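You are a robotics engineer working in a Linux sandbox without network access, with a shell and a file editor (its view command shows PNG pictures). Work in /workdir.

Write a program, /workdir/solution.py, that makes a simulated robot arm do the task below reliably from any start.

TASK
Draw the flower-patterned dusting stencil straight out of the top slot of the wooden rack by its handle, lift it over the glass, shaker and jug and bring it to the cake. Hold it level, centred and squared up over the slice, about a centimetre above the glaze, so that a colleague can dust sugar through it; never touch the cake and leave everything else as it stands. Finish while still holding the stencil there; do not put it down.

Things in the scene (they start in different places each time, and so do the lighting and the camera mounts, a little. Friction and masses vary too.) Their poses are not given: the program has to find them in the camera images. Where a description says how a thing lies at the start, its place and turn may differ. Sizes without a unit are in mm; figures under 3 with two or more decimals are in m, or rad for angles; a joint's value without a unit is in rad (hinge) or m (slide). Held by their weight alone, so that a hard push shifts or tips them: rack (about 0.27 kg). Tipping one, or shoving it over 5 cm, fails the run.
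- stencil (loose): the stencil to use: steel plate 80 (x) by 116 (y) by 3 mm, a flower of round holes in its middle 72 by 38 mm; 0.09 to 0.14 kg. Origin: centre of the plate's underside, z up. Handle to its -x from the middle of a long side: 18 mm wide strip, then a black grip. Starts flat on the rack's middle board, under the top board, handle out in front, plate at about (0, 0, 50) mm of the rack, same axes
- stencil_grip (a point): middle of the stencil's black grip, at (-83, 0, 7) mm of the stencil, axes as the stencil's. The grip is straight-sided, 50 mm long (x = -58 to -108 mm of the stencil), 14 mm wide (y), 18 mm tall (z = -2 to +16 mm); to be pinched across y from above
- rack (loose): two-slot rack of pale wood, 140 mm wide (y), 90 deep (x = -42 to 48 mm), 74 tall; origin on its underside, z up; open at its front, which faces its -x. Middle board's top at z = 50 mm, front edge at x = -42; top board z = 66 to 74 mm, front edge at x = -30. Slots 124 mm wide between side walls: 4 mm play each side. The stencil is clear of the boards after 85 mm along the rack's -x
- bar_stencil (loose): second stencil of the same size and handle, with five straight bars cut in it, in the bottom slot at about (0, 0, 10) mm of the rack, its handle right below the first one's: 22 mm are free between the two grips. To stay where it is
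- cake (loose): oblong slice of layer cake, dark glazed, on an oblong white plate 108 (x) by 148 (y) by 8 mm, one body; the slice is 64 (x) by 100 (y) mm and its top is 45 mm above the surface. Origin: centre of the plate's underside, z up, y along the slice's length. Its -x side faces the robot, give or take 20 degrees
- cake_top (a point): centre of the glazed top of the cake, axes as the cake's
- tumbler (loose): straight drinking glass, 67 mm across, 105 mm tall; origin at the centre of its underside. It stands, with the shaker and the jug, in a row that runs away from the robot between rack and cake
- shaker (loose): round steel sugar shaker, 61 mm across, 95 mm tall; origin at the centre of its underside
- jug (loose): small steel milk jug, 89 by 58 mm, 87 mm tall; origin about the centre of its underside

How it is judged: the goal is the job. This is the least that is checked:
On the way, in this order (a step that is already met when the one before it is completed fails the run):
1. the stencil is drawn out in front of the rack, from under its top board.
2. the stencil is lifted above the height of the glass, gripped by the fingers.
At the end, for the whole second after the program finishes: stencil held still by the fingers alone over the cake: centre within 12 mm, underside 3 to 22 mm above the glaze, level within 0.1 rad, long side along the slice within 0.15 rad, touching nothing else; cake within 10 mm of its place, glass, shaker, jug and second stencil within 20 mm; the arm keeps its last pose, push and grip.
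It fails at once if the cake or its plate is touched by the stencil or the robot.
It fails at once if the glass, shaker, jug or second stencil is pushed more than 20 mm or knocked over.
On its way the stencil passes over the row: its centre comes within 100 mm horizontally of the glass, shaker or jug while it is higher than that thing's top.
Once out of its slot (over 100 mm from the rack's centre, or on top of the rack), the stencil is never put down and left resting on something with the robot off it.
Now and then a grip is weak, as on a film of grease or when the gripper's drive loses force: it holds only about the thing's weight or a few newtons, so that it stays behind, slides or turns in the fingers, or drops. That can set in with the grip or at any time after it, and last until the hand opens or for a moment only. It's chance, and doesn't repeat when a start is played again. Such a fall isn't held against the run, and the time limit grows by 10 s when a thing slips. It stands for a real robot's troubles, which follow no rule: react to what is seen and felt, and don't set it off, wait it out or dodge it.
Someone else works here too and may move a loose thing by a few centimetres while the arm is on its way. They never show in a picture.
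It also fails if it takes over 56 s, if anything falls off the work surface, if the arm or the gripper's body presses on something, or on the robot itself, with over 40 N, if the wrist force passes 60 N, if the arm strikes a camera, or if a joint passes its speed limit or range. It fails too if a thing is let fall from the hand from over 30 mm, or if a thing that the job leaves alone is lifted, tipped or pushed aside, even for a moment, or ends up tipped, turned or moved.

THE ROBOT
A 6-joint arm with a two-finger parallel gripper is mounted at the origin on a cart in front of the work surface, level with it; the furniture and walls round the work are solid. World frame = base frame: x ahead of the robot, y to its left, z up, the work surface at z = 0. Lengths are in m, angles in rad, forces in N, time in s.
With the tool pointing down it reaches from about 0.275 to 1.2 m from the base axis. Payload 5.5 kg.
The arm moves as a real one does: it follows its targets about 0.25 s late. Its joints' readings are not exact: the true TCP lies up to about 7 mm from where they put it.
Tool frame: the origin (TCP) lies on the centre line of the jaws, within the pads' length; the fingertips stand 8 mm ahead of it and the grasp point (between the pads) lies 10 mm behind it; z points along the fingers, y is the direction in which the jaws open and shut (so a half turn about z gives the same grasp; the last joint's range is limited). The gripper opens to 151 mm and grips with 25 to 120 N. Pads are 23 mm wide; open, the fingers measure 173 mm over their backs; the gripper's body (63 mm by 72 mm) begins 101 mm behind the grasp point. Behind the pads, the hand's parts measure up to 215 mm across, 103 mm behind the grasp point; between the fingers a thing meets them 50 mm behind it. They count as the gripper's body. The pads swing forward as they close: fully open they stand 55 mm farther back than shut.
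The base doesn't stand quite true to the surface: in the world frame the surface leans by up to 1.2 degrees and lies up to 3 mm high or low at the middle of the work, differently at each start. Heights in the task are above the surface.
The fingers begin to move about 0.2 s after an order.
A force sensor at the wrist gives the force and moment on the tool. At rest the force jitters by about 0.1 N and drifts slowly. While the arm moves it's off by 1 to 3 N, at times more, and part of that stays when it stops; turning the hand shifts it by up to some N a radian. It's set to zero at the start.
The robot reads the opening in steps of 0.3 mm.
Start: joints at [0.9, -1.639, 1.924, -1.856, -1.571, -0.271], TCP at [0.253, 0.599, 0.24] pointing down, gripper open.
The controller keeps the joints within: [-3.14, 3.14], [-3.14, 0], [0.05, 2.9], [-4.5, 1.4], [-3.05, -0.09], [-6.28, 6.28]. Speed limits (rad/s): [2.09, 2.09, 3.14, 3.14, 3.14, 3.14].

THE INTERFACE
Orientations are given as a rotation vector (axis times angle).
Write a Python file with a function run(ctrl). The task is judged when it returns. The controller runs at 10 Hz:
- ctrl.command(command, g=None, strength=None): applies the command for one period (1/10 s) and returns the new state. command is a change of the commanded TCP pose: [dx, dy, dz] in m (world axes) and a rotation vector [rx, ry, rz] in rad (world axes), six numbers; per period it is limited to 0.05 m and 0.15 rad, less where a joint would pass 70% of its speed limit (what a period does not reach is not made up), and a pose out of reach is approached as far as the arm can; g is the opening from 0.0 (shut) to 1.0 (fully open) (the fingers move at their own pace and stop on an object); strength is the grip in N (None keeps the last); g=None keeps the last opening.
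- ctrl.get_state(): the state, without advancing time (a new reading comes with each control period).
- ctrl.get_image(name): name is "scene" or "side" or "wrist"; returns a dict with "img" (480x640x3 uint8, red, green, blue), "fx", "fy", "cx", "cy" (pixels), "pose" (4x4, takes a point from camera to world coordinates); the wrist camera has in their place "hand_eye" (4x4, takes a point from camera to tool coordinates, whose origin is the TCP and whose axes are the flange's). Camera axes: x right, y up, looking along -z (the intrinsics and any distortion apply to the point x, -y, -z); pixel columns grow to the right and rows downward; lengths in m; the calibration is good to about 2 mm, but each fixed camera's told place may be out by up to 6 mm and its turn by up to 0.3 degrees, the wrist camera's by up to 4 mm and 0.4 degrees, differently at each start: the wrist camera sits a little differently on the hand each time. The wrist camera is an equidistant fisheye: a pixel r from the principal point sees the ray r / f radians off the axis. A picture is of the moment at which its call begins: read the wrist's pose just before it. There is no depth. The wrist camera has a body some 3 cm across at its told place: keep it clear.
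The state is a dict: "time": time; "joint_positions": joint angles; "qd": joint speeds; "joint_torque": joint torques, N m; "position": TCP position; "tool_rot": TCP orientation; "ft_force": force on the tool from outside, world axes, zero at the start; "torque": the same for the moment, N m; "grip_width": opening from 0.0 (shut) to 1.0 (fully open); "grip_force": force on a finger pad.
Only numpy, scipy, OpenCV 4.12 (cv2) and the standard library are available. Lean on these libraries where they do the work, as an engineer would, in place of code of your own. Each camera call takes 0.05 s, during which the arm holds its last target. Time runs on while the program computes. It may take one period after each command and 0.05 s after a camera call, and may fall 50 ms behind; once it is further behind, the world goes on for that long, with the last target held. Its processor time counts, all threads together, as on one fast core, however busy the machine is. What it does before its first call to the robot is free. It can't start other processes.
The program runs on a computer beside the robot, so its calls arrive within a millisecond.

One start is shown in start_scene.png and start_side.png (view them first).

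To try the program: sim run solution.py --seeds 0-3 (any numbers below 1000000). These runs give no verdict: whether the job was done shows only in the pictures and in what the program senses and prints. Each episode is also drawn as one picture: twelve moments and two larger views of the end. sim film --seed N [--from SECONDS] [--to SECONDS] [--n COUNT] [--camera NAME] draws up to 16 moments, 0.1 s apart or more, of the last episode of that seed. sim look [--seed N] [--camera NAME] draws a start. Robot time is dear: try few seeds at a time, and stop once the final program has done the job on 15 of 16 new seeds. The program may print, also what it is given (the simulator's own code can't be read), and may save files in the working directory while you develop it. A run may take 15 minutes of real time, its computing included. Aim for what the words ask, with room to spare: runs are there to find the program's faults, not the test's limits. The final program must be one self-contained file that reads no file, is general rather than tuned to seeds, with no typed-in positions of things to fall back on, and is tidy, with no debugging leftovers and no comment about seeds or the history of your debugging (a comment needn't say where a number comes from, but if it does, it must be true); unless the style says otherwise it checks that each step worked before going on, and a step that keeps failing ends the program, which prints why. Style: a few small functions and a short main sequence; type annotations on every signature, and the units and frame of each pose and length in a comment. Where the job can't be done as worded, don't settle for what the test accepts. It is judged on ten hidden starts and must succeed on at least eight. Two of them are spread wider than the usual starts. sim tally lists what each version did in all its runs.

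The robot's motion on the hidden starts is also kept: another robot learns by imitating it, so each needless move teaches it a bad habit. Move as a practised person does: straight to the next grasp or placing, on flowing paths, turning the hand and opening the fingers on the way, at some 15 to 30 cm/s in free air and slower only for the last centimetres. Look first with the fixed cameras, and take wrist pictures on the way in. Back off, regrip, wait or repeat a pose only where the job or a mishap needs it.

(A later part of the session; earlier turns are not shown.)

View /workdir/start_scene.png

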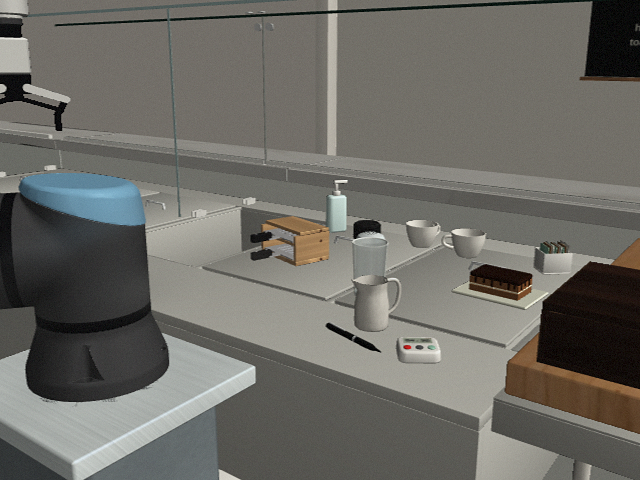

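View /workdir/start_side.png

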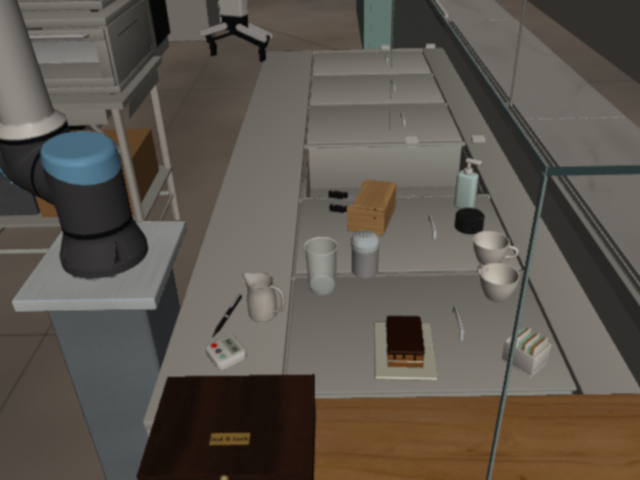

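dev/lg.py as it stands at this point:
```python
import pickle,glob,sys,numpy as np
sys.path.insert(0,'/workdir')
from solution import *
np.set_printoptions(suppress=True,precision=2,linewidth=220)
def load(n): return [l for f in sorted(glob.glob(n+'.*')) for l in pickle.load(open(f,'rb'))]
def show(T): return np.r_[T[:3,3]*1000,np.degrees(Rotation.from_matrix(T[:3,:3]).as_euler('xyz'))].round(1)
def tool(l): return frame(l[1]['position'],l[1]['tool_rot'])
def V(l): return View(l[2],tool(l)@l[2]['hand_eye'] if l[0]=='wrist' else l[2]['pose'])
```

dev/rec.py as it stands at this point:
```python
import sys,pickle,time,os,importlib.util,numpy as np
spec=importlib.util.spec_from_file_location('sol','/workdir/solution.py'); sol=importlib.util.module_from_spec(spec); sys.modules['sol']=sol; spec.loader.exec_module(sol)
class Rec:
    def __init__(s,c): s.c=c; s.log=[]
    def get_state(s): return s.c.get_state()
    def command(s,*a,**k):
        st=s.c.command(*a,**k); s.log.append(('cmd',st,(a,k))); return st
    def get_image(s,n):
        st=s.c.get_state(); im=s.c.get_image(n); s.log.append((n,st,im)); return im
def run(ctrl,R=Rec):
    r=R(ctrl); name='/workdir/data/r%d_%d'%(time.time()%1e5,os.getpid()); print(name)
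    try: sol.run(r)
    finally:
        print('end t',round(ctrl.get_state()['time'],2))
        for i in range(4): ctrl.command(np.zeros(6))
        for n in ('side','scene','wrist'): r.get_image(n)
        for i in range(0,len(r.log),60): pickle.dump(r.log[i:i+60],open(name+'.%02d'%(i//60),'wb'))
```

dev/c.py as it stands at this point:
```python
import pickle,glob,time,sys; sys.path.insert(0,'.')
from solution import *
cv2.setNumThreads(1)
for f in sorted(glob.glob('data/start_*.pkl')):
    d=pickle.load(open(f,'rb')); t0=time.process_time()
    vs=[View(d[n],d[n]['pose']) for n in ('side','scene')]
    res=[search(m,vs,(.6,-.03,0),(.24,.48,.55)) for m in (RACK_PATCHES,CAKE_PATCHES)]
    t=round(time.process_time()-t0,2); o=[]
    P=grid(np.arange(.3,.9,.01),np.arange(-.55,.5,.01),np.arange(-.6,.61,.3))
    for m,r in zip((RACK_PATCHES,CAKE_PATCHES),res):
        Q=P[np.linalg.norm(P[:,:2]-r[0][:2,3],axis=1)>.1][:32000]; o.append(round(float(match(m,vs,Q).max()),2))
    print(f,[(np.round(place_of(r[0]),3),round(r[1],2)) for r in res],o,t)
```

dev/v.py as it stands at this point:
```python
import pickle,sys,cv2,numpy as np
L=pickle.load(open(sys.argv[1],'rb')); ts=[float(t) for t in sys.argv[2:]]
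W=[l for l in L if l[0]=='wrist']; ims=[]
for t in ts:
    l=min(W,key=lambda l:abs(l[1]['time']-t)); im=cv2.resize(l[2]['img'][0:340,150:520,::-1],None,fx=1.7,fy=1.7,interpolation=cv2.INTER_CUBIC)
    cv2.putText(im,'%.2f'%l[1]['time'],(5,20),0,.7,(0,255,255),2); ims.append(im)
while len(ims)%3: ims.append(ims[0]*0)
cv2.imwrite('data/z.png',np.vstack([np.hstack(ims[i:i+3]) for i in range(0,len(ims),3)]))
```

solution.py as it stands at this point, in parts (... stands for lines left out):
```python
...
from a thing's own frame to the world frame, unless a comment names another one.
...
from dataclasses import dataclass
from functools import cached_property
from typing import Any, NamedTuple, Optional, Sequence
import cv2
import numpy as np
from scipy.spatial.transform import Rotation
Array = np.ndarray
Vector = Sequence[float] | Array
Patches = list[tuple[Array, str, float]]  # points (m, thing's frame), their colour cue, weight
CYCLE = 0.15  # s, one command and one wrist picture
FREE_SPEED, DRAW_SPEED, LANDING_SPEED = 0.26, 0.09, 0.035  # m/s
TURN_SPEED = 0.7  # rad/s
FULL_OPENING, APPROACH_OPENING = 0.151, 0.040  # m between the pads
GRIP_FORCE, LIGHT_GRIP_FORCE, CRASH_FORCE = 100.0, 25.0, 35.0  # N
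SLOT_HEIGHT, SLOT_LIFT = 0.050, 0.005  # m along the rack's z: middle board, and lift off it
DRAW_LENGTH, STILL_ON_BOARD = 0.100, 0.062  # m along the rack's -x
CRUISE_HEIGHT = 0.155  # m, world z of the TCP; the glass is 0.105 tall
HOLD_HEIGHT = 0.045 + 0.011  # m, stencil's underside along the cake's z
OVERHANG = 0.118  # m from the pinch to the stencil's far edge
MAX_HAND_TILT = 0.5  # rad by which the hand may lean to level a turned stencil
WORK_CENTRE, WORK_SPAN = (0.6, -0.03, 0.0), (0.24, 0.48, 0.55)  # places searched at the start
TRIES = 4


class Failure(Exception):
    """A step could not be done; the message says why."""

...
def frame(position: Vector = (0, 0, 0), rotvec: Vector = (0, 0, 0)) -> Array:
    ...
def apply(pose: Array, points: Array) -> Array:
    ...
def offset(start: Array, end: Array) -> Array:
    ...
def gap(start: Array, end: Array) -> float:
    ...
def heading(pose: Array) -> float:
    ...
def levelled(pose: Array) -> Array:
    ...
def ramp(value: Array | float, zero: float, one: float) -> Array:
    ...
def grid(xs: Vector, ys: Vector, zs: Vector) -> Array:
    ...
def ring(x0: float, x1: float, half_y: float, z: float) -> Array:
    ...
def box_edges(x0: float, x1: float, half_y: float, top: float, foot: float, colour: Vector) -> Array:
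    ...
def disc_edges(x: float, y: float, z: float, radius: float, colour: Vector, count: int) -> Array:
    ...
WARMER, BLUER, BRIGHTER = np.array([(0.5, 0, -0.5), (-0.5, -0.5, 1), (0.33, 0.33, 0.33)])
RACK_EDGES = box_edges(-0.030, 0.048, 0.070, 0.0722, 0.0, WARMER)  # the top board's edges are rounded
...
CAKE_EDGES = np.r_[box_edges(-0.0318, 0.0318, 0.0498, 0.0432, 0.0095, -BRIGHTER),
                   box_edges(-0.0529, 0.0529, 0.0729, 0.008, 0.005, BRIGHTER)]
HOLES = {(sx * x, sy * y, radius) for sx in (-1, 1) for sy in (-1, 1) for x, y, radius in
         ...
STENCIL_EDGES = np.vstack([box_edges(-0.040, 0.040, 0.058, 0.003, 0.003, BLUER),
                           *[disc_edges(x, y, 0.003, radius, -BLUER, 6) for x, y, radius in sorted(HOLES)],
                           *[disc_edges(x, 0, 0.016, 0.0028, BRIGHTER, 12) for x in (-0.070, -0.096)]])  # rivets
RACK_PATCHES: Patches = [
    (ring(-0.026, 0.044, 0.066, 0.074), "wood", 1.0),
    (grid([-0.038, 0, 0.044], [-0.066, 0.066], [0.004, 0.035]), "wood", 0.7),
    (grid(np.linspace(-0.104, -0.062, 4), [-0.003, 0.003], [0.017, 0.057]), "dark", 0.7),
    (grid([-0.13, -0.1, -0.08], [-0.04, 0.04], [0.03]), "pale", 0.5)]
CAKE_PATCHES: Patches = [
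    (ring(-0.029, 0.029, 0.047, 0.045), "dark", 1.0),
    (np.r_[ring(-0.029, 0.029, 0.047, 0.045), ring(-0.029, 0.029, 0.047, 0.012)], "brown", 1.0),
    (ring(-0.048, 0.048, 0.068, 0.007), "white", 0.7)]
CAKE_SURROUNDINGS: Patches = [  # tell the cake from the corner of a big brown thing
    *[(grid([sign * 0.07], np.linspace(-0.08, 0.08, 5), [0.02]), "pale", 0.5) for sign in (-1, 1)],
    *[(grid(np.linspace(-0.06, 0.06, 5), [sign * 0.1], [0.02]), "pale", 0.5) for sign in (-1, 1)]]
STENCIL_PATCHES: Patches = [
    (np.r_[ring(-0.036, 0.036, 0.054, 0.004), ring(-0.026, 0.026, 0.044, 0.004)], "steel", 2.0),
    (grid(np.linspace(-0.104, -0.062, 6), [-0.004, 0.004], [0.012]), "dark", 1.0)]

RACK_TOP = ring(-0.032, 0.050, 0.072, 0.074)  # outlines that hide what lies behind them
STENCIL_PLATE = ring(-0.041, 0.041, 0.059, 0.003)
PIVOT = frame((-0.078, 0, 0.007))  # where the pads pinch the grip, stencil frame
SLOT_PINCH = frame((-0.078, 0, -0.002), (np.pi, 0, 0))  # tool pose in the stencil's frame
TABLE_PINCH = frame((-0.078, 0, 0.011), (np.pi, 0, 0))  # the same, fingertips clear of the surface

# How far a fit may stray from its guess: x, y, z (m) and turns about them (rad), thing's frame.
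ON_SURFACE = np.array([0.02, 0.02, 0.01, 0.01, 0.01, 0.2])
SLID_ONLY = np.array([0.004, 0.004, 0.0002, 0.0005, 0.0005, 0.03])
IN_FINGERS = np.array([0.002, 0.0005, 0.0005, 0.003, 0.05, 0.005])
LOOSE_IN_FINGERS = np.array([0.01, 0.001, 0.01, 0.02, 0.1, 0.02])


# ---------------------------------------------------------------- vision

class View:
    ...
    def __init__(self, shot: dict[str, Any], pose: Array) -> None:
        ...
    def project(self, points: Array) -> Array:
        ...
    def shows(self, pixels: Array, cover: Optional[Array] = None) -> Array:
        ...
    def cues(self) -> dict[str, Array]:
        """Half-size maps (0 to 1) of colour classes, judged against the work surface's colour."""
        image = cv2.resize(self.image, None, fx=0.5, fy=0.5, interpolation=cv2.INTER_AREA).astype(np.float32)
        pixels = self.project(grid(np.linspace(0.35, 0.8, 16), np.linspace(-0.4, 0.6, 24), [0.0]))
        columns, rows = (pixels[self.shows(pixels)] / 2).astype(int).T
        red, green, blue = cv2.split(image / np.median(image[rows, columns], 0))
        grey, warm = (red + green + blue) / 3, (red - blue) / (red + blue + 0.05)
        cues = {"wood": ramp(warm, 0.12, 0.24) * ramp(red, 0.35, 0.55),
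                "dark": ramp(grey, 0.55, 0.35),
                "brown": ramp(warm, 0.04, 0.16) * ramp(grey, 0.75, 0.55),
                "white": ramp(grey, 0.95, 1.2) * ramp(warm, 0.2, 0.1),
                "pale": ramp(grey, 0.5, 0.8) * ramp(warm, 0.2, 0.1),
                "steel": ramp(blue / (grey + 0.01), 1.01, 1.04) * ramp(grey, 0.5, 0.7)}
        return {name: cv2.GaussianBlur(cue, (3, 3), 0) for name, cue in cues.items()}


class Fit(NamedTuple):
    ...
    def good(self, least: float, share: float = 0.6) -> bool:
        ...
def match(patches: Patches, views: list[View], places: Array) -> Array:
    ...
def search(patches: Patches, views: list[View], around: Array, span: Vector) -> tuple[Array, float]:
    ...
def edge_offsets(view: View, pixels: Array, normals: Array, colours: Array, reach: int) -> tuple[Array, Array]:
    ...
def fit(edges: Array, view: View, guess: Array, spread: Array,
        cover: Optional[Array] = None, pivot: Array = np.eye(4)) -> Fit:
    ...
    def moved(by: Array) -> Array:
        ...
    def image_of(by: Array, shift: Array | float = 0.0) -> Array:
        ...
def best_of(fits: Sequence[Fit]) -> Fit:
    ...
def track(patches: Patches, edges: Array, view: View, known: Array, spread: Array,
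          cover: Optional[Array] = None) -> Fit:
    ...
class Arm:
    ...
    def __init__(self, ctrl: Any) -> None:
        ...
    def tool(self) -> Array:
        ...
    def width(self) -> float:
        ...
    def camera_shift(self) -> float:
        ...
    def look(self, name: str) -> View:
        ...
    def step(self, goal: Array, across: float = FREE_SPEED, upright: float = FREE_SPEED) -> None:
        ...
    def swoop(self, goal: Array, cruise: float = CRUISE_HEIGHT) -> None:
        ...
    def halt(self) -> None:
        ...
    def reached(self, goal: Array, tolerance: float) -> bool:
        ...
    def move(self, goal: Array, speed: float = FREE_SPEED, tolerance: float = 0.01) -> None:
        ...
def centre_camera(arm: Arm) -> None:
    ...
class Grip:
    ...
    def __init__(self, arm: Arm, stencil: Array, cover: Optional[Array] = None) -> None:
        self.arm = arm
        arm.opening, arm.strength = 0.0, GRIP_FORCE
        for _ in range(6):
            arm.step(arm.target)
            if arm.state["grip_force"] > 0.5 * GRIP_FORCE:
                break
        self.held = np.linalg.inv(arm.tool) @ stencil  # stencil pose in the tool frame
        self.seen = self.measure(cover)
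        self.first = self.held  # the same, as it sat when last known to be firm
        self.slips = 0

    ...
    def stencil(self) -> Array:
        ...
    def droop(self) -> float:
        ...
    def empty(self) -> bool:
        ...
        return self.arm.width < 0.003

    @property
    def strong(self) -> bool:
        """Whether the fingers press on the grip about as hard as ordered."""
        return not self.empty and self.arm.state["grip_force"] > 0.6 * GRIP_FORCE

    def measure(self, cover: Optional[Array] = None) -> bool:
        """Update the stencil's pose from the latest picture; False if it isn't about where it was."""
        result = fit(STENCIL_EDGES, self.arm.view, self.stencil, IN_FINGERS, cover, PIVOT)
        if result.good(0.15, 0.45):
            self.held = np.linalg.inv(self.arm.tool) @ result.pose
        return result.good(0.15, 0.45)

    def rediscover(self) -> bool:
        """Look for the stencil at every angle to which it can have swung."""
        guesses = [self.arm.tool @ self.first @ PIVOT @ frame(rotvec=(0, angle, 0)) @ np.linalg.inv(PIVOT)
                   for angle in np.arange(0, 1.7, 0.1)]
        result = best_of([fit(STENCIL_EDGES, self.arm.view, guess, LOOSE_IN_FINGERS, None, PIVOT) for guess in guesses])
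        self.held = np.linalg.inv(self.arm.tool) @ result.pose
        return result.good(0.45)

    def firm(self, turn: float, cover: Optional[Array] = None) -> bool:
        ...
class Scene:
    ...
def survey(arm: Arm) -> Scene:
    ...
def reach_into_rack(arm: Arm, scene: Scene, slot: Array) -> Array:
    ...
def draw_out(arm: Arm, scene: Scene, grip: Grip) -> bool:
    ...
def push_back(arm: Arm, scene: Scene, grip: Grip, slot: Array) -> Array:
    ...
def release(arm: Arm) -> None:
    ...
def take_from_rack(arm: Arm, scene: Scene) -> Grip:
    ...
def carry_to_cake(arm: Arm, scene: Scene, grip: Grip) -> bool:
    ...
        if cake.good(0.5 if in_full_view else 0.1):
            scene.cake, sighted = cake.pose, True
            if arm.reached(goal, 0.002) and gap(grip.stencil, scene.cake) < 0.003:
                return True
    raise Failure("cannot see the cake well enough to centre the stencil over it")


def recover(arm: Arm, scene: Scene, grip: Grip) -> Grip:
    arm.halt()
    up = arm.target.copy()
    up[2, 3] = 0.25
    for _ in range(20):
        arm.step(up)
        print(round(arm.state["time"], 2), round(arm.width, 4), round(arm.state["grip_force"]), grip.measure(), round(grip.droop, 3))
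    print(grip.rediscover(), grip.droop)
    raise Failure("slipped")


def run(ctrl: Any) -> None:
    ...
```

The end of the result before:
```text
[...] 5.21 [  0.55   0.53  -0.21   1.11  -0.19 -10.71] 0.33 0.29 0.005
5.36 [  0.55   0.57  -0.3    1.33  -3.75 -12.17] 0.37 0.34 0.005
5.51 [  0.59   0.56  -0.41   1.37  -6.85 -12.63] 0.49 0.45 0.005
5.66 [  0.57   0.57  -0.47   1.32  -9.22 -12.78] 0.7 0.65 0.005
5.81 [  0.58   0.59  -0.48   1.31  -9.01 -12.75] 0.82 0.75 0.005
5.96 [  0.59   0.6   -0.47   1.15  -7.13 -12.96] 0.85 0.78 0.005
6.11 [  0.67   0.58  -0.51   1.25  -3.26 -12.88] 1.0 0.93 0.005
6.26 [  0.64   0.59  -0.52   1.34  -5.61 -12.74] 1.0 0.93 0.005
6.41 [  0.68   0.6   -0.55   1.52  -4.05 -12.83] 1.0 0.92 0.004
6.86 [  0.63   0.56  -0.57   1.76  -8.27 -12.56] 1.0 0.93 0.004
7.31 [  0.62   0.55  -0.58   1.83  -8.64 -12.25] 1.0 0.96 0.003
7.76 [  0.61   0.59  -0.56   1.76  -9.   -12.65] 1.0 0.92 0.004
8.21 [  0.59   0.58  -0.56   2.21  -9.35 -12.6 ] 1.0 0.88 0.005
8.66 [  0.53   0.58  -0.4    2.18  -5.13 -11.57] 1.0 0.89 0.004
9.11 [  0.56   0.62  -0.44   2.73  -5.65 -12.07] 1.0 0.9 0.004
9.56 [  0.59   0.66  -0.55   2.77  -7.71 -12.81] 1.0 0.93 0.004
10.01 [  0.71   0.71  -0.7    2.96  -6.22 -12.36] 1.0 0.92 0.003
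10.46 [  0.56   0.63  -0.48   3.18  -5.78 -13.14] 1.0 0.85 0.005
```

```bash
cd /workdir; python3 - <<'E'
s=open('solution.py').read()
a=s.index('def recover('); b=s.index('def run(')
s=s[:a]+'''def steady_aloft(arm: Arm, grip: Grip) -> None:
    """Stop, and rise until a swinging stencil clears the row and has come to rest or fallen."""
    arm.halt()
    goal, before = arm.target.copy(), grip.droop
    for _ in range(20):
        grip.seen = grip.measure() or grip.rediscover()
        hanging = np.sin(max(grip.droop, 0)) if grip.seen else 1.0
        goal[2, 3] = max(goal[2, 3], CRUISE_HEIGHT + (OVERHANG - 0.02) * hanging)
        if grip.empty or arm.reached(goal, 0.015) and abs(grip.droop - before) < 0.01:
            return
        before = grip.droop
        arm.step(goal)


def bare_spot(scene: Scene, near: Array) -> Array:
    """Pose of a nearby bare patch of surface, with room for the stencil behind its origin."""
    places = grid(np.arange(0.34, 0.75, 0.02), np.arange(-0.44, 0.45, 0.02), np.arange(-1.6, 1.7, 0.4))
    places = places[places[:, 0] - LAY_RADIUS * np.cos(places[:, 2]) > 0.33]
    detour = np.linalg.norm(places[:, :2] - near[:2, 3], axis=1) + 0.1 * np.abs(places[:, 2] - heading(near))
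    bareness = match(ROOM_PATCHES, [scene.overview], places)
    best = (bareness - 0.1 * detour).argmax()
    if bareness[best] < 0.8:
        raise Failure("there is no bare spot on which to level the stencil")
    x, y, turn = places[best]
    rack_share = ramp(y, scene.cake[1, 3], scene.rack[1, 3])
    return frame((x, y, rack_share * scene.rack[2, 3] + (1 - rack_share) * scene.cake[2, 3]), (0, 0, turn))


def lay_flat(arm: Arm, scene: Scene, grip: Grip) -> bool:
    """Rest the hanging stencil's far edge on the surface and swing its handle down; True if the grip holds again."""
    spot = bare_spot(scene, arm.tool)

    def on_arc(angle: float) -> Array:
        """Tool pose at an elevation (rad) above the far edge; the hand leans so that the edge cannot jam."""
        position = (-LAY_RADIUS * np.cos(angle), 0, 0.015 + 0.135 * np.sin(angle))
        return spot @ frame(position, (0, -min(angle, MAX_HAND_TILT), 0)) @ frame(rotvec=(np.pi, 0, 0))

    above, before = on_arc(np.pi / 2), grip.droop
    above[2, 3] = arm.target[2, 3]
    arm.move(above, 0.18, 0.02)
    holds = grip.strong and grip.seen and grip.measure() and abs(grip.droop - before) < 0.08
    arm.strength = LIGHT_GRIP_FORCE
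    arm.move(on_arc(np.pi / 2), 0.18, 0.03)
    for angle in np.arange(np.pi / 2, 0, -0.07):
        if grip.empty:
            return False
        arm.step(on_arc(angle))
    arm.move(on_arc(0), LANDING_SPEED, 0.003)
    return holds


def find_lying(view: View, around: Array) -> Fit:
    """Look for the stencil lying, flat or propped up, on the surface around a pose."""
    flat, _ = search(STENCIL_PATCHES, [view], around, (0.18, 0.18, np.pi))
    guesses = [flat @ frame((0, 0, 0.06 * np.hypot(roll, pitch)), (roll, pitch, 0))
               for roll in (-0.25, 0, 0.25) for pitch in (-0.25, 0, 0.25)]
    return fit(STENCIL_EDGES, view, best_of([fit(STENCIL_EDGES, view, guess, LYING) for guess in guesses]).pose, LYING)


def pick_up(arm: Arm, scene: Scene, around: Array) -> Grip:
    """Find the stencil on the surface around a pose, backing off if the hand hides it, and grip it."""
    around, lookout = levelled(around), arm.target.copy()
    around[2, 3] = (scene.rack[2, 3] + scene.cake[2, 3]) / 2
    arm.opening, arm.strength = APPROACH_OPENING, GRIP_FORCE
    stencil = find_lying(arm.view, around)
    for back, height in ((0, 0.2), (0.09, 0.2), (0.09, 0.28)):  # m along the tool's -x, and world z
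        if not stencil.good(0.5):
            goal = lookout @ frame((-back, 0, 0))
            goal[2, 3] = max(height, lookout[2, 3])
            arm.move(goal, FREE_SPEED, 0.02)
            stencil = find_lying(arm.view, around)
    if not stencil.good(0.5):
        raise Failure("the stencil has fallen and cannot be seen lying face up")
    for _ in range(70):
        goal = stencil.pose @ TABLE_PINCH
        if arm.reached(goal, 0.002) or arm.reached(goal, 0.01) and arm.state["ft_force"][2] > 8:
            arm.halt()
            return Grip(arm, stencil.pose)
        arm.swoop(goal)
        latest = fit(STENCIL_EDGES, arm.view, stencil.pose, LYING)
        stencil = latest if latest.good(0.5) else stencil
    raise Failure("cannot reach the stencil where it lies")


def recover(arm: Arm, scene: Scene, grip: Grip) -> Grip:
    """Get a firm, nearly level hold again after a slip outside the rack."""
    last_seen = grip.stencil
    steady_aloft(arm, grip)
    if grip.empty:
        print("The stencil has fallen; picking it up.")
        return pick_up(arm, scene, last_seen)
    grip.slips += 1
    if grip.strong and grip.seen and grip.droop < MAX_HAND_TILT and grip.slips < 3:
        print("The stencil has turned in the fingers; leaning the hand to level it.")
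    else:
        print("The stencil hangs in the fingers; levelling it against the surface.")
        holds = lay_flat(arm, scene, grip)
        arm.strength = GRIP_FORCE
        if not (holds and grip.slips < 3 and grip.rediscover()):
            release(arm)
            return pick_up(arm, scene, arm.tool @ np.linalg.inv(TABLE_PINCH))
        grip.squeeze()
    grip.first = grip.held
    return grip


'''+s[b:]
s=s.replace('''        arm.opening, arm.strength = 0.0, GRIP_FORCE
        for _ in range(6):
            arm.step(arm.target)
            if arm.state["grip_force"] > 0.5 * GRIP_FORCE:
                break
        self.held''','''        self.squeeze()
        self.held''')
s=s.replace('''    def measure(self''','''    def squeeze(self) -> None:
        """Close the fingers until they press hard or have had time to."""
        self.arm.opening, self.arm.strength = 0.0, GRIP_FORCE
        for _ in range(6):
            self.arm.step(self.arm.target)
            if self.strong:
                return

    def measure(self''')
s=s.replace('''        holds = lay_flat(arm, scene, grip)
        arm.strength = GRIP_FORCE
        if not (holds and''','''        if not (lay_flat(arm, scene, grip) and''')
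s=s.replace('''        self.held = np.linalg.inv(self.arm.tool) @ result.pose
        return result.good(0.45)''','''        if result.good(0.45):
            self.held = np.linalg.inv(self.arm.tool) @ result.pose
        return result.good(0.45)''')
s=s.replace('''self.arm.tool @ self.first @ PIVOT @ frame(rotvec=(0, angle, 0))''','''self.arm.tool @ np.linalg.inv(SLOT_PINCH) @ PIVOT @ frame(rotvec=(0, angle, 0))''')
s=s.replace('''
RACK_TOP =''','''ROOM_PATCHES: Patches = [(grid(np.linspace(-0.19, 0.07, 14), np.linspace(-0.075, 0.075, 9), [0.0]), "bare", 1.0)]

RACK_TOP =''')
s=s.replace('''IN_FINGERS = np.array([0.002, 0.0005, 0.0005,''','''LYING = np.array([0.01, 0.01, 0.01, 0.1, 0.1, 0.1])
IN_FINGERS = np.array([0.002, 0.0005, 0.001,''')
s=s.replace('''WORK_CENTRE,''','''LAY_RADIUS = 0.15  # m, horizontal sweep of the hand as it swings a hanging stencil flat
WORK_CENTRE,''')
s=s.replace('''        cues = {"wood"''','''        rough = cv2.morphologyEx(grey, cv2.MORPH_GRADIENT, np.ones((5, 5), np.uint8))
        cues = {"bare": ramp(rough, 0.12, 0.06) * ramp(np.abs(grey - 1), 0.25, 0.15) * ramp(np.abs(warm), 0.05, 0.03),
                "wood"''')
open('solution.py','w').write(s)
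E
cat > dev/c.py <<'E'
from lg import *
rows=[]
for f in sorted(glob.glob('data/start_*.pkl'))[:12]:
    d=pickle.load(open(f,'rb'))
    class A:
        def look(s,n): return View(d[n],d[n]['pose'])
    sc=survey(A()); im=sc.overview.image[...,::-1].copy()
    im[...,2]=np.clip(im[...,2]+100*(1-cv2.resize(sc.overview.cues['bare'],(640,480))),0,255)
    sp=bare_spot(sc,frame((.5,-.1,0)))
    for u in sc.overview.project(apply(sp,ROOM_PATCHES[0][0])).round().astype(int): im[u[1],u[0]]=(0,255,0)
    print(show(sc.rack),show(sc.cake),show(sp),match(ROOM_PATCHES,[sc.overview],np.array([[sp[0,3],sp[1,3],heading(sp)]])))
    rows.append(im[100:420,150:600])
cv2.imwrite('data/z.png',np.vstack([np.hstack(rows[i:i+4]) for i in range(0,12,4)]))
E
python3 dev/c.py
cat > dev/sum.py <<'E'
from lg import *
# independent look at the last pictures of a run: stencil against cake
def final(n):
    L=load(n); W=[l for l in L if l[0]=='wrist']; l=W[-1]; v=V(l); T=tool(l)
    gs=[T@np.linalg.inv(SLOT_PINCH)@PIVOT@frame(rotvec=(0,a,0))@np.linalg.inv(PIVOT)@frame((0,0,z)) for a in np.arange(0,.6,.06) for z in (0,-.013)]
    st=best_of([fit(STENCIL_EDGES,v,g,LOOSE_IN_FINGERS*[1,3,1,1,1,1],None,PIVOT) for g in gs]); st=fit(STENCIL_EDGES,v,st.pose,LOOSE_IN_FINGERS,None,PIVOT)
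    ck=fit(CAKE_EDGES,v,levelled(st.pose)@frame((0,0,-.056)),np.array([.01,.01,.01,.001,.001,.1]),apply(st.pose,STENCIL_PLATE))
    out='wrist rim: %s %.2f'%(show(np.linalg.inv(ck.pose@frame((0,0,.045)))@st.pose),ck.matched)
    C=[l[1] for l in L if l[0]=='cmd']
    F=np.array([c['grip_force'] for c in C]); k=np.argmax(F>60)
    print(n,out,'minF',F[k+1:].min().round(0))
for n in sys.argv[1:]: final(n)
E
sim run dev/rec.py --seeds 1-8 > data/o.txt; grep -v drawn data/o.txt; python3 dev/sum.py $(grep -o '/workdir/data/r[0-9_]*' data/o.txt)
```

View /workdir/data/z.png

```text
[ 636.7 -231.7    0.     0.     0.    18.3] [641.7 171.7   0.    0.    0.  -10.3] [340.  -40.    0.    0.    0.  -91.7] [0.98]
[ 645.  -303.3    0.     0.     0.   -11.5] [616.7  65.    0.    0.    0.  -10.3] [340.  -40.    0.    0.    0.  -91.7] [0.92]
[ 545.  -285.     0.     0.     0.    -9.2] [673.3 168.3   0.    0.    0.   -4.6] [340.  -40.    0.    0.    0.  -91.7] [0.93]
[ 586.7 -253.3    0.     0.     0.    17.2] [596.7 208.3   0.    0.    0.   12.6] [340.  180.    0.    0.    0.  -91.7] [0.92]
[581.7 116.7   0.    0.    0.  -18.3] [ 615.  -366.7    0.     0.     0.   -14.9] [340.  -60.    0.    0.    0.  -91.7] [0.97]
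[651.7  85.    0.    0.    0.  -14.9] [ 635.  -301.7    0.     0.     0.     6.9] [340.  -40.    0.    0.    0.  -91.7] [0.94]
[ 636.7 -241.7    0.     0.     0.   -10.3] [596.7 253.3   0.    0.    0.   29.8] [340.  -40.    0.    0.    0.  -91.7] [0.92]
[ 516.7 -386.7    0.     0.     0.   -14.9] [636.7  78.3   0.    0.    0.  -11.5] [340.  -60.    0.    0.    0.  -91.7] [0.93]
[645.  140.    0.    0.    0.    1.1] [ 611.7 -348.3    0.     0.     0.   -12.6] [340.  140.    0.    0.    0.  -91.7] [0.99]
[650.  70.   0.   0.   0. -16.] [ 621.7 -336.7    0.     0.     0.    -9.2] [340.  -40.    0.    0.    0.  -91.7] [0.94]
[593.3 238.3   0.    0.    0.   14.9] [ 528.3 -305.     0.     0.     0.   -16. ] [340.  160.    0.    0.    0.  -91.7] [0.96]
[ 600.  -351.7    0.     0.     0.    11.5] [633.3 141.7   0.    0.    0.   -3.4] [340.   60.    0.    0.    0.  -91.7] [0.9]
seed 1: ran (12.93 s, 0.18 s of it while the program computed)
  peaks (forces smoothed over 0.04 s; joint_speed as a share of its limit): {'wrist_N': 7.97, 'joint_speed': 0.35}
  printed:
    /workdir/data/r22273_1870
    Holding the stencil over the cake.
    end t 11.03
seed 2: ran (11.16 s, 0.21 s of it while the program computed)
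  peaks (forces smoothed over 0.04 s; joint_speed as a share of its limit): {'wrist_N': 8.77, 'joint_speed': 0.24}
  printed:
    /workdir/data/r22272_1871
    Holding the stencil over the cake.
    end t 9.24
seed 3: ran (13.34 s, 0.14 s of it while the program computed)
  peaks (forces smoothed over 0.04 s; joint_speed as a share of its limit): {'wrist_N': 8.17, 'joint_speed': 0.31}
  printed:
    /workdir/data/r22272_1872
    Holding the stencil over the cake.
    end t 11.49
seed 4: ran (11.52 s, 0.12 s of it while the program computed)
  peaks (forces smoothed over 0.04 s; joint_speed as a share of its limit): {'wrist_N': 6.48, 'joint_speed': 0.25}
  printed:
    /workdir/data/r22273_1874
    Holding the stencil over the cake.
    end t 9.68
seed 5: ran (13.32 s, 0.12 s of it while the program computed)
  peaks (forces smoothed over 0.04 s; joint_speed as a share of its limit): {'wrist_N': 6.96, 'joint_speed': 0.38}
  printed:
    /workdir/data/r22332_1905
    Holding the stencil over the cake.
    end t 11.47
seed 6: ran (11.41 s, 0.16 s of it while the program computed)
  peaks (forces smoothed over 0.04 s; joint_speed as a share of its limit): {'wrist_N': 7.09, 'joint_speed': 0.25}
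  printed:
    /workdir/data/r22337_1914
    Holding the stencil over the cake.
    end t 9.56
seed 7: ran (19.48 s, 0.13 s of it while the program computed)
  peaks (forces smoothed over 0.04 s; joint_speed as a share of its limit): {'wrist_N': 17.61, 'joint_speed': 0.3}
  printed:
    /workdir/data/r22338_1917
    The stencil slips in the rack; gripping it again.
    The stencil slips in the rack; gripping it again.
    The stencil slips in the rack; gripping it again.
    The stencil slips in the rack; gripping it again.
    Stopped: the stencil keeps slipping in the rack.
    end t 17.63
seed 8: ran (11.12 s, 0.17 s of it while the program computed)
  peaks (forces smoothed over 0.04 s; joint_speed as a share of its limit): {'wrist_N': 8.43, 'joint_speed': 0.3}
  printed:
    /workdir/data/r22352_1930
    Holding the stencil over the cake.
    end t 9.27
8 run
/workdir/data/r22273_1870 wrist rim: [-0.1  0.1  9.6  0.1  0.1  0.1] 0.45 minF 103.0
/workdir/data/r22272_1871 wrist rim: [-0.1 -0.2 10.9  0.1 -0.   0.1] 0.31 minF 103.0
/workdir/data/r22272_1872 wrist rim: [-0.1  0.1 11.   0.1 -0.1  0. ] 0.28 minF 105.0
/workdir/data/r22273_1874 wrist rim: [-0.2  0.4 11.1  0.2  0.  -0.2] 0.27 minF 103.0
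/workdir/data/r22332_1905 wrist rim: [-0.2 -0.1 11.  -0.1 -0.2 -0.1] 0.31 minF 104.0
/workdir/data/r22337_1914 wrist rim: [-0.2 -0.1 11.   0.1 -0.1  0. ] 0.31 minF 113.0
/workdir/data/r22338_1917 wrist rim: [ 0.   5.1  9.5  0.5 20.9 -0.4] 0.02 minF 0.0
/workdir/data/r22352_1930 wrist rim: [-0.1  0.2 10.7  0.2 -0.2  0.1] 0.37 minF 104.0
```

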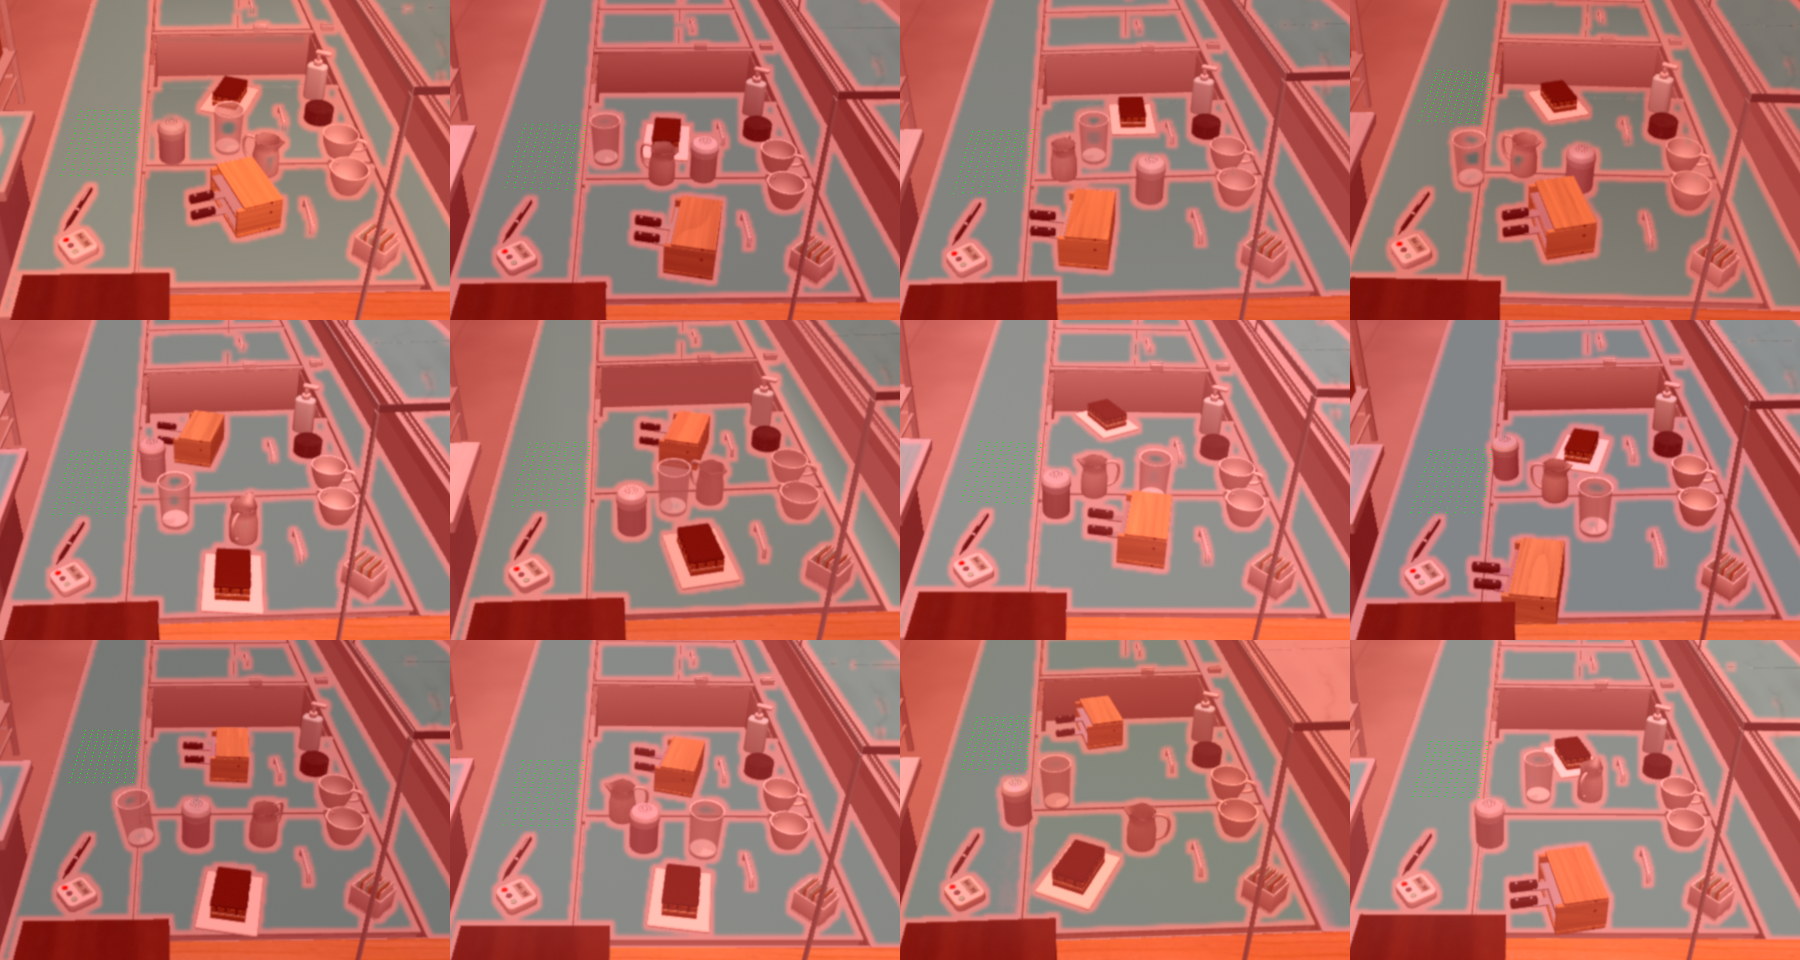

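```bash
cd /workdir; cat > dev/v.py <<'E'
from lg import *
L=load(sys.argv[1]); ts=[float(t) for t in sys.argv[2:]]
W=[l for l in L if l[0]=='wrist']; ims=[]
for t in ts:
    l=min(W,key=lambda l:abs(l[1]['time']-t)); im=cv2.resize(l[2]['img'][0:340,150:520,::-1],None,fx=1.6,fy=1.6,interpolation=cv2.INTER_CUBIC)
    cv2.putText(im,'%.2f'%l[1]['time'],(5,20),0,.7,(0,255,255),2); ims.append(im)
while len(ims)%3: ims.append(ims[0]*0)
cv2.imwrite('data/z.png',np.vstack([np.hstack(ims[i:i+3]) for i in range(0,len(ims),3)]))
E
cat > dev/replay.py <<'E'
"""feed recorded states and pictures back to the program, printing its inner values"""
from lg import *
import solution as S
L=load(sys.argv[1]); t0,t1=map(float,sys.argv[2:4])
class C:
    i=0
    def get_state(s): return L[s.i][1]
    def command(s,*a,**k):
        assert L[s.i][0]=='cmd'; s.i+=1; st=L[s.i-1][1]; s.t=st['time']
        if t0<s.t<t1: print(round(s.t,2),show(frame(st['position'],st['tool_rot'])@frame(rotvec=(np.pi,0,0))),round(st['grip_width']*151,1),round(st['grip_force']),st['ft_force'])
        return st
    def get_image(s,n):
        assert L[s.i][0]==n; s.i+=1; return L[s.i-1][2]
c=C(); c.t=0; f0=S.fit
def f(e,v,g,sp,cover=None,pivot=np.eye(4)):
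    r=f0(e,v,g,sp,cover,pivot)
    if t0<c.t<t1 and (len(sys.argv)<5 or sp is not S.LOOSE_IN_FINGERS): print('        ',{id(S.RACK_EDGES):'rack',id(S.CAKE_EDGES):'cake'}.get(id(e),'sten'),show(r.pose),round(r.shown,2),round(r.matched,2))
    return r
S.fit=f; S.run(c)
E
python3 dev/replay.py data/r22338_1917 5.3 9.6; python3 dev/v.py data/r22338_1917 5.5 6.1 6.5 7.5 9 12
```

View /workdir/data/z.png

```text
5.43 [ 565.  -229.8   53.5    0.3   -0.1  -11.8] 39.9 0 [-0.2  -0.18  0.06]
5.58 [ 565.1 -229.7   53.2    0.3   -0.1  -11.7] 33.5 0 [-0.31 -0.05 -0.17]
5.73 [ 565.1 -229.7   53.1    0.3   -0.1  -11.7] 10.9 62 [-1.32 -0.45  3.54]
         sten [ 642.  -245.9   56.9    0.4   -1.2  -11.6] 0.3 0.26
         sten [ 642.2 -245.8   58.     0.4   -1.8  -11.5] 0.3 0.25
5.88 [ 565.1 -229.9   53.7    0.3   -0.2  -11.7] 7.5 111 [ 1.55 -0.44  3.33]
         sten [ 642.5 -245.9   59.5    0.4   -2.5  -11.3] 0.3 0.27
6.03 [ 558.9 -228.5   54.9    0.3    0.3  -11.4] 7.5 111 [ 0.67 -0.53 -0.95]
         sten [ 635.9 -244.1   57.7    0.4   -0.7  -11.1] 0.33 0.17
6.18 [ 548.8 -226.5   56.4    0.3    0.7  -11.2] 7.5 111 [ 0.25  0.38 -1.6 ]
         sten [ 625.5 -241.7   57.6    0.4    0.3  -10.9] 0.36 0.17
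6.33 [ 536.5 -224.    57.1    0.3    0.9  -11.1] 7.5 111 [-0.03 -0.08 -0.61]
         sten [ 613.2 -239.    58.     0.4    0.3  -10.8] 0.48 0.21
The stencil slips in the rack; gripping it again.
6.48 [ 524.6 -221.6   57.4    0.3    0.9  -11.1] 7.5 111 [-1.38  0.24  0.19]
6.63 [ 523.5 -221.3   55.5    0.3    0.5  -11.4] 7.5 111 [-0.13 -0.2   0.18]
6.78 [ 531.2 -222.9   54.1    0.4    0.1  -11.6] 7.5 111 [-0.72 -0.65 -1.21]
6.93 [ 542.4 -225.3   53.4    0.4   -0.   -11.7] 7.5 111 [-1.09 -0.72 -0.92]
7.08 [ 553.4 -227.6   53.4    0.4   -0.1  -11.7] 7.5 111 [-0.91 -0.46  2.59]
7.23 [ 560.4 -229.1   53.5    0.4   -0.2  -11.8] 7.5 112 [-1.92  0.02  6.03]
7.38 [ 563.6 -229.7   53.5    0.3   -0.2  -11.8] 7.5 112 [-1.57  0.51  6.51]
7.53 [ 564.8 -230.    53.5    0.3   -0.2  -11.8] 7.5 112 [-1.95  0.25  6.8 ]
7.68 [ 565.  -229.9   53.3    0.4   -0.2  -11.8] 14.0 11 [-0.94  1.1  -0.67]
7.83 [ 565.  -229.8   53.1    0.4   -0.1  -11.8] 37.7 0 [-0.21  0.12  0.49]
         sten [ 612.3 -240.    55.2    0.4   -0.1  -12.3] 0.47 0.02
         sten [ 617.1 -240.8   55.2    0.4   -0.1  -11.3] 0.43 0.1
         sten [ 617.1 -240.8   55.2    0.4   -0.1  -11.2] 0.43 0.1
         sten [ 617.2 -240.8   55.2    0.4   -0.1  -11.2] 0.43 0.1
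         sten [ 630.4 -244.    55.2    0.4   -0.1  -12.2] 0.34 0.04
         sten [ 630.6 -244.    55.2    0.4   -0.1  -12.2] 0.34 0.04
         sten [ 630.7 -243.9   55.2    0.4   -0.1  -11.9] 0.34 0.04
         sten [ 642.8 -246.1   55.3    0.4   -0.1  -11.3] 0.3 0.28
         sten [ 642.8 -246.1   55.3    0.4   -0.1  -11.3] 0.3 0.28
         sten [ 642.8 -246.1   55.3    0.4   -0.1  -11.3] 0.3 0.28
         sten [ 652.  -246.2   55.3    0.4   -0.1  -12. ] 0.14 0.05
7.98 [ 564.9 -229.7   53.5    0.4   -0.1  -11.8] 39.9 0 [-0.26 -0.2  -0.25]
         rack [ 643.  -244.1    5.1    0.4   -0.2  -11. ] 1.0 0.96
         sten [ 642.8 -246.1   55.3    0.4   -0.2  -11.3] 0.3 0.28
         sten [ 642.8 -246.1   55.3    0.4   -0.2  -11.3] 0.3 0.28
         sten [ 642.8 -246.1   55.3    0.4   -0.2  -11.3] 0.3 0.28
8.13 [ 565.1 -229.8   60.4    0.4   -0.1  -11.8] 39.9 0 [-0.73  0.35  0.71]
         rack [ 642.8 -244.1    5.1    0.3   -0.1  -11. ] 1.0 0.96
         sten [ 642.7 -246.    55.3    0.3   -0.1  -11.3] 0.3 0.28
8.28 [ 565.7 -230.3   65.2    0.4   -0.2  -11.6] 39.9 0 [ 0.11 -0.82  0.52]
         rack [ 642.7 -244.1    5.1    0.3   -0.1  -11. ] 1.0 0.97
         sten [ 642.6 -246.    55.2    0.3   -0.1  -11.3] 0.3 0.28
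8.43 [ 566.1 -230.6   62.4    0.3   -0.2  -11.4] 39.9 0 [-0.49 -0.14  0.09]
         rack [ 642.8 -244.2    5.1    0.3   -0.1  -11. ] 1.0 0.97
         sten [ 642.7 -246.    55.3    0.3   -0.1  -11.2] 0.3 0.28
8.58 [ 566.1 -230.6   57.7    0.3   -0.1  -11.4] 39.9 0 [ 0.11 -0.12  0.65]
         rack [ 642.9 -244.1    5.1    0.3   -0.2  -11. ] 1.0 0.96
         sten [ 642.7 -246.2   55.3    0.3   -0.2  -11.3] 0.3 0.28
8.73 [ 566.1 -230.7   54.8    0.3   -0.1  -11.3] 39.9 0 [-0.12 -0.65 -0.03]
         rack [ 642.9 -244.1    5.1    0.4   -0.2  -11. ] 1.0 0.97
         sten [ 642.7 -246.1   55.3    0.4   -0.2  -11.3] 0.3 0.28
8.88 [ 566.2 -230.8   53.7    0.3   -0.1  -11.3] 39.9 0 [ 0.18 -0.48 -0.17]
         rack [ 642.9 -244.2    5.1    0.4   -0.2  -11. ] 1.0 0.96
         sten [ 642.8 -246.1   55.3    0.4   -0.2  -11.2] 0.3 0.28
9.03 [ 566.2 -230.8   53.3    0.3   -0.1  -11.3] 39.9 0 [-0.07 -0.04  0.04]
9.18 [ 566.2 -230.8   53.1    0.3   -0.2  -11.3] 33.5 0 [ 0.1  -0.02 -0.3 ]
9.33 [ 566.3 -230.9   53.1    0.3   -0.2  -11.3] 10.9 62 [-1.76  0.39  4.15]
         sten [ 643.1 -246.2   56.8    0.4   -1.3  -11.1] 0.3 0.28
         sten [ 643.2 -246.3   57.7    0.4   -2.   -11. ] 0.3 0.28
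9.48 [ 566.2 -231.1   53.7    0.3   -0.2  -11.3] 7.5 111 [ 1.24 -1.02  3.03]
         sten [ 643.3 -246.5   58.6    0.4   -2.5  -11. ] 0.3 0.28
The stencil slips in the rack; gripping it again.
The stencil slips in the rack; gripping it again.
The stencil slips in the rack; gripping it again.
Stopped: the stencil keeps slipping in the rack.
```

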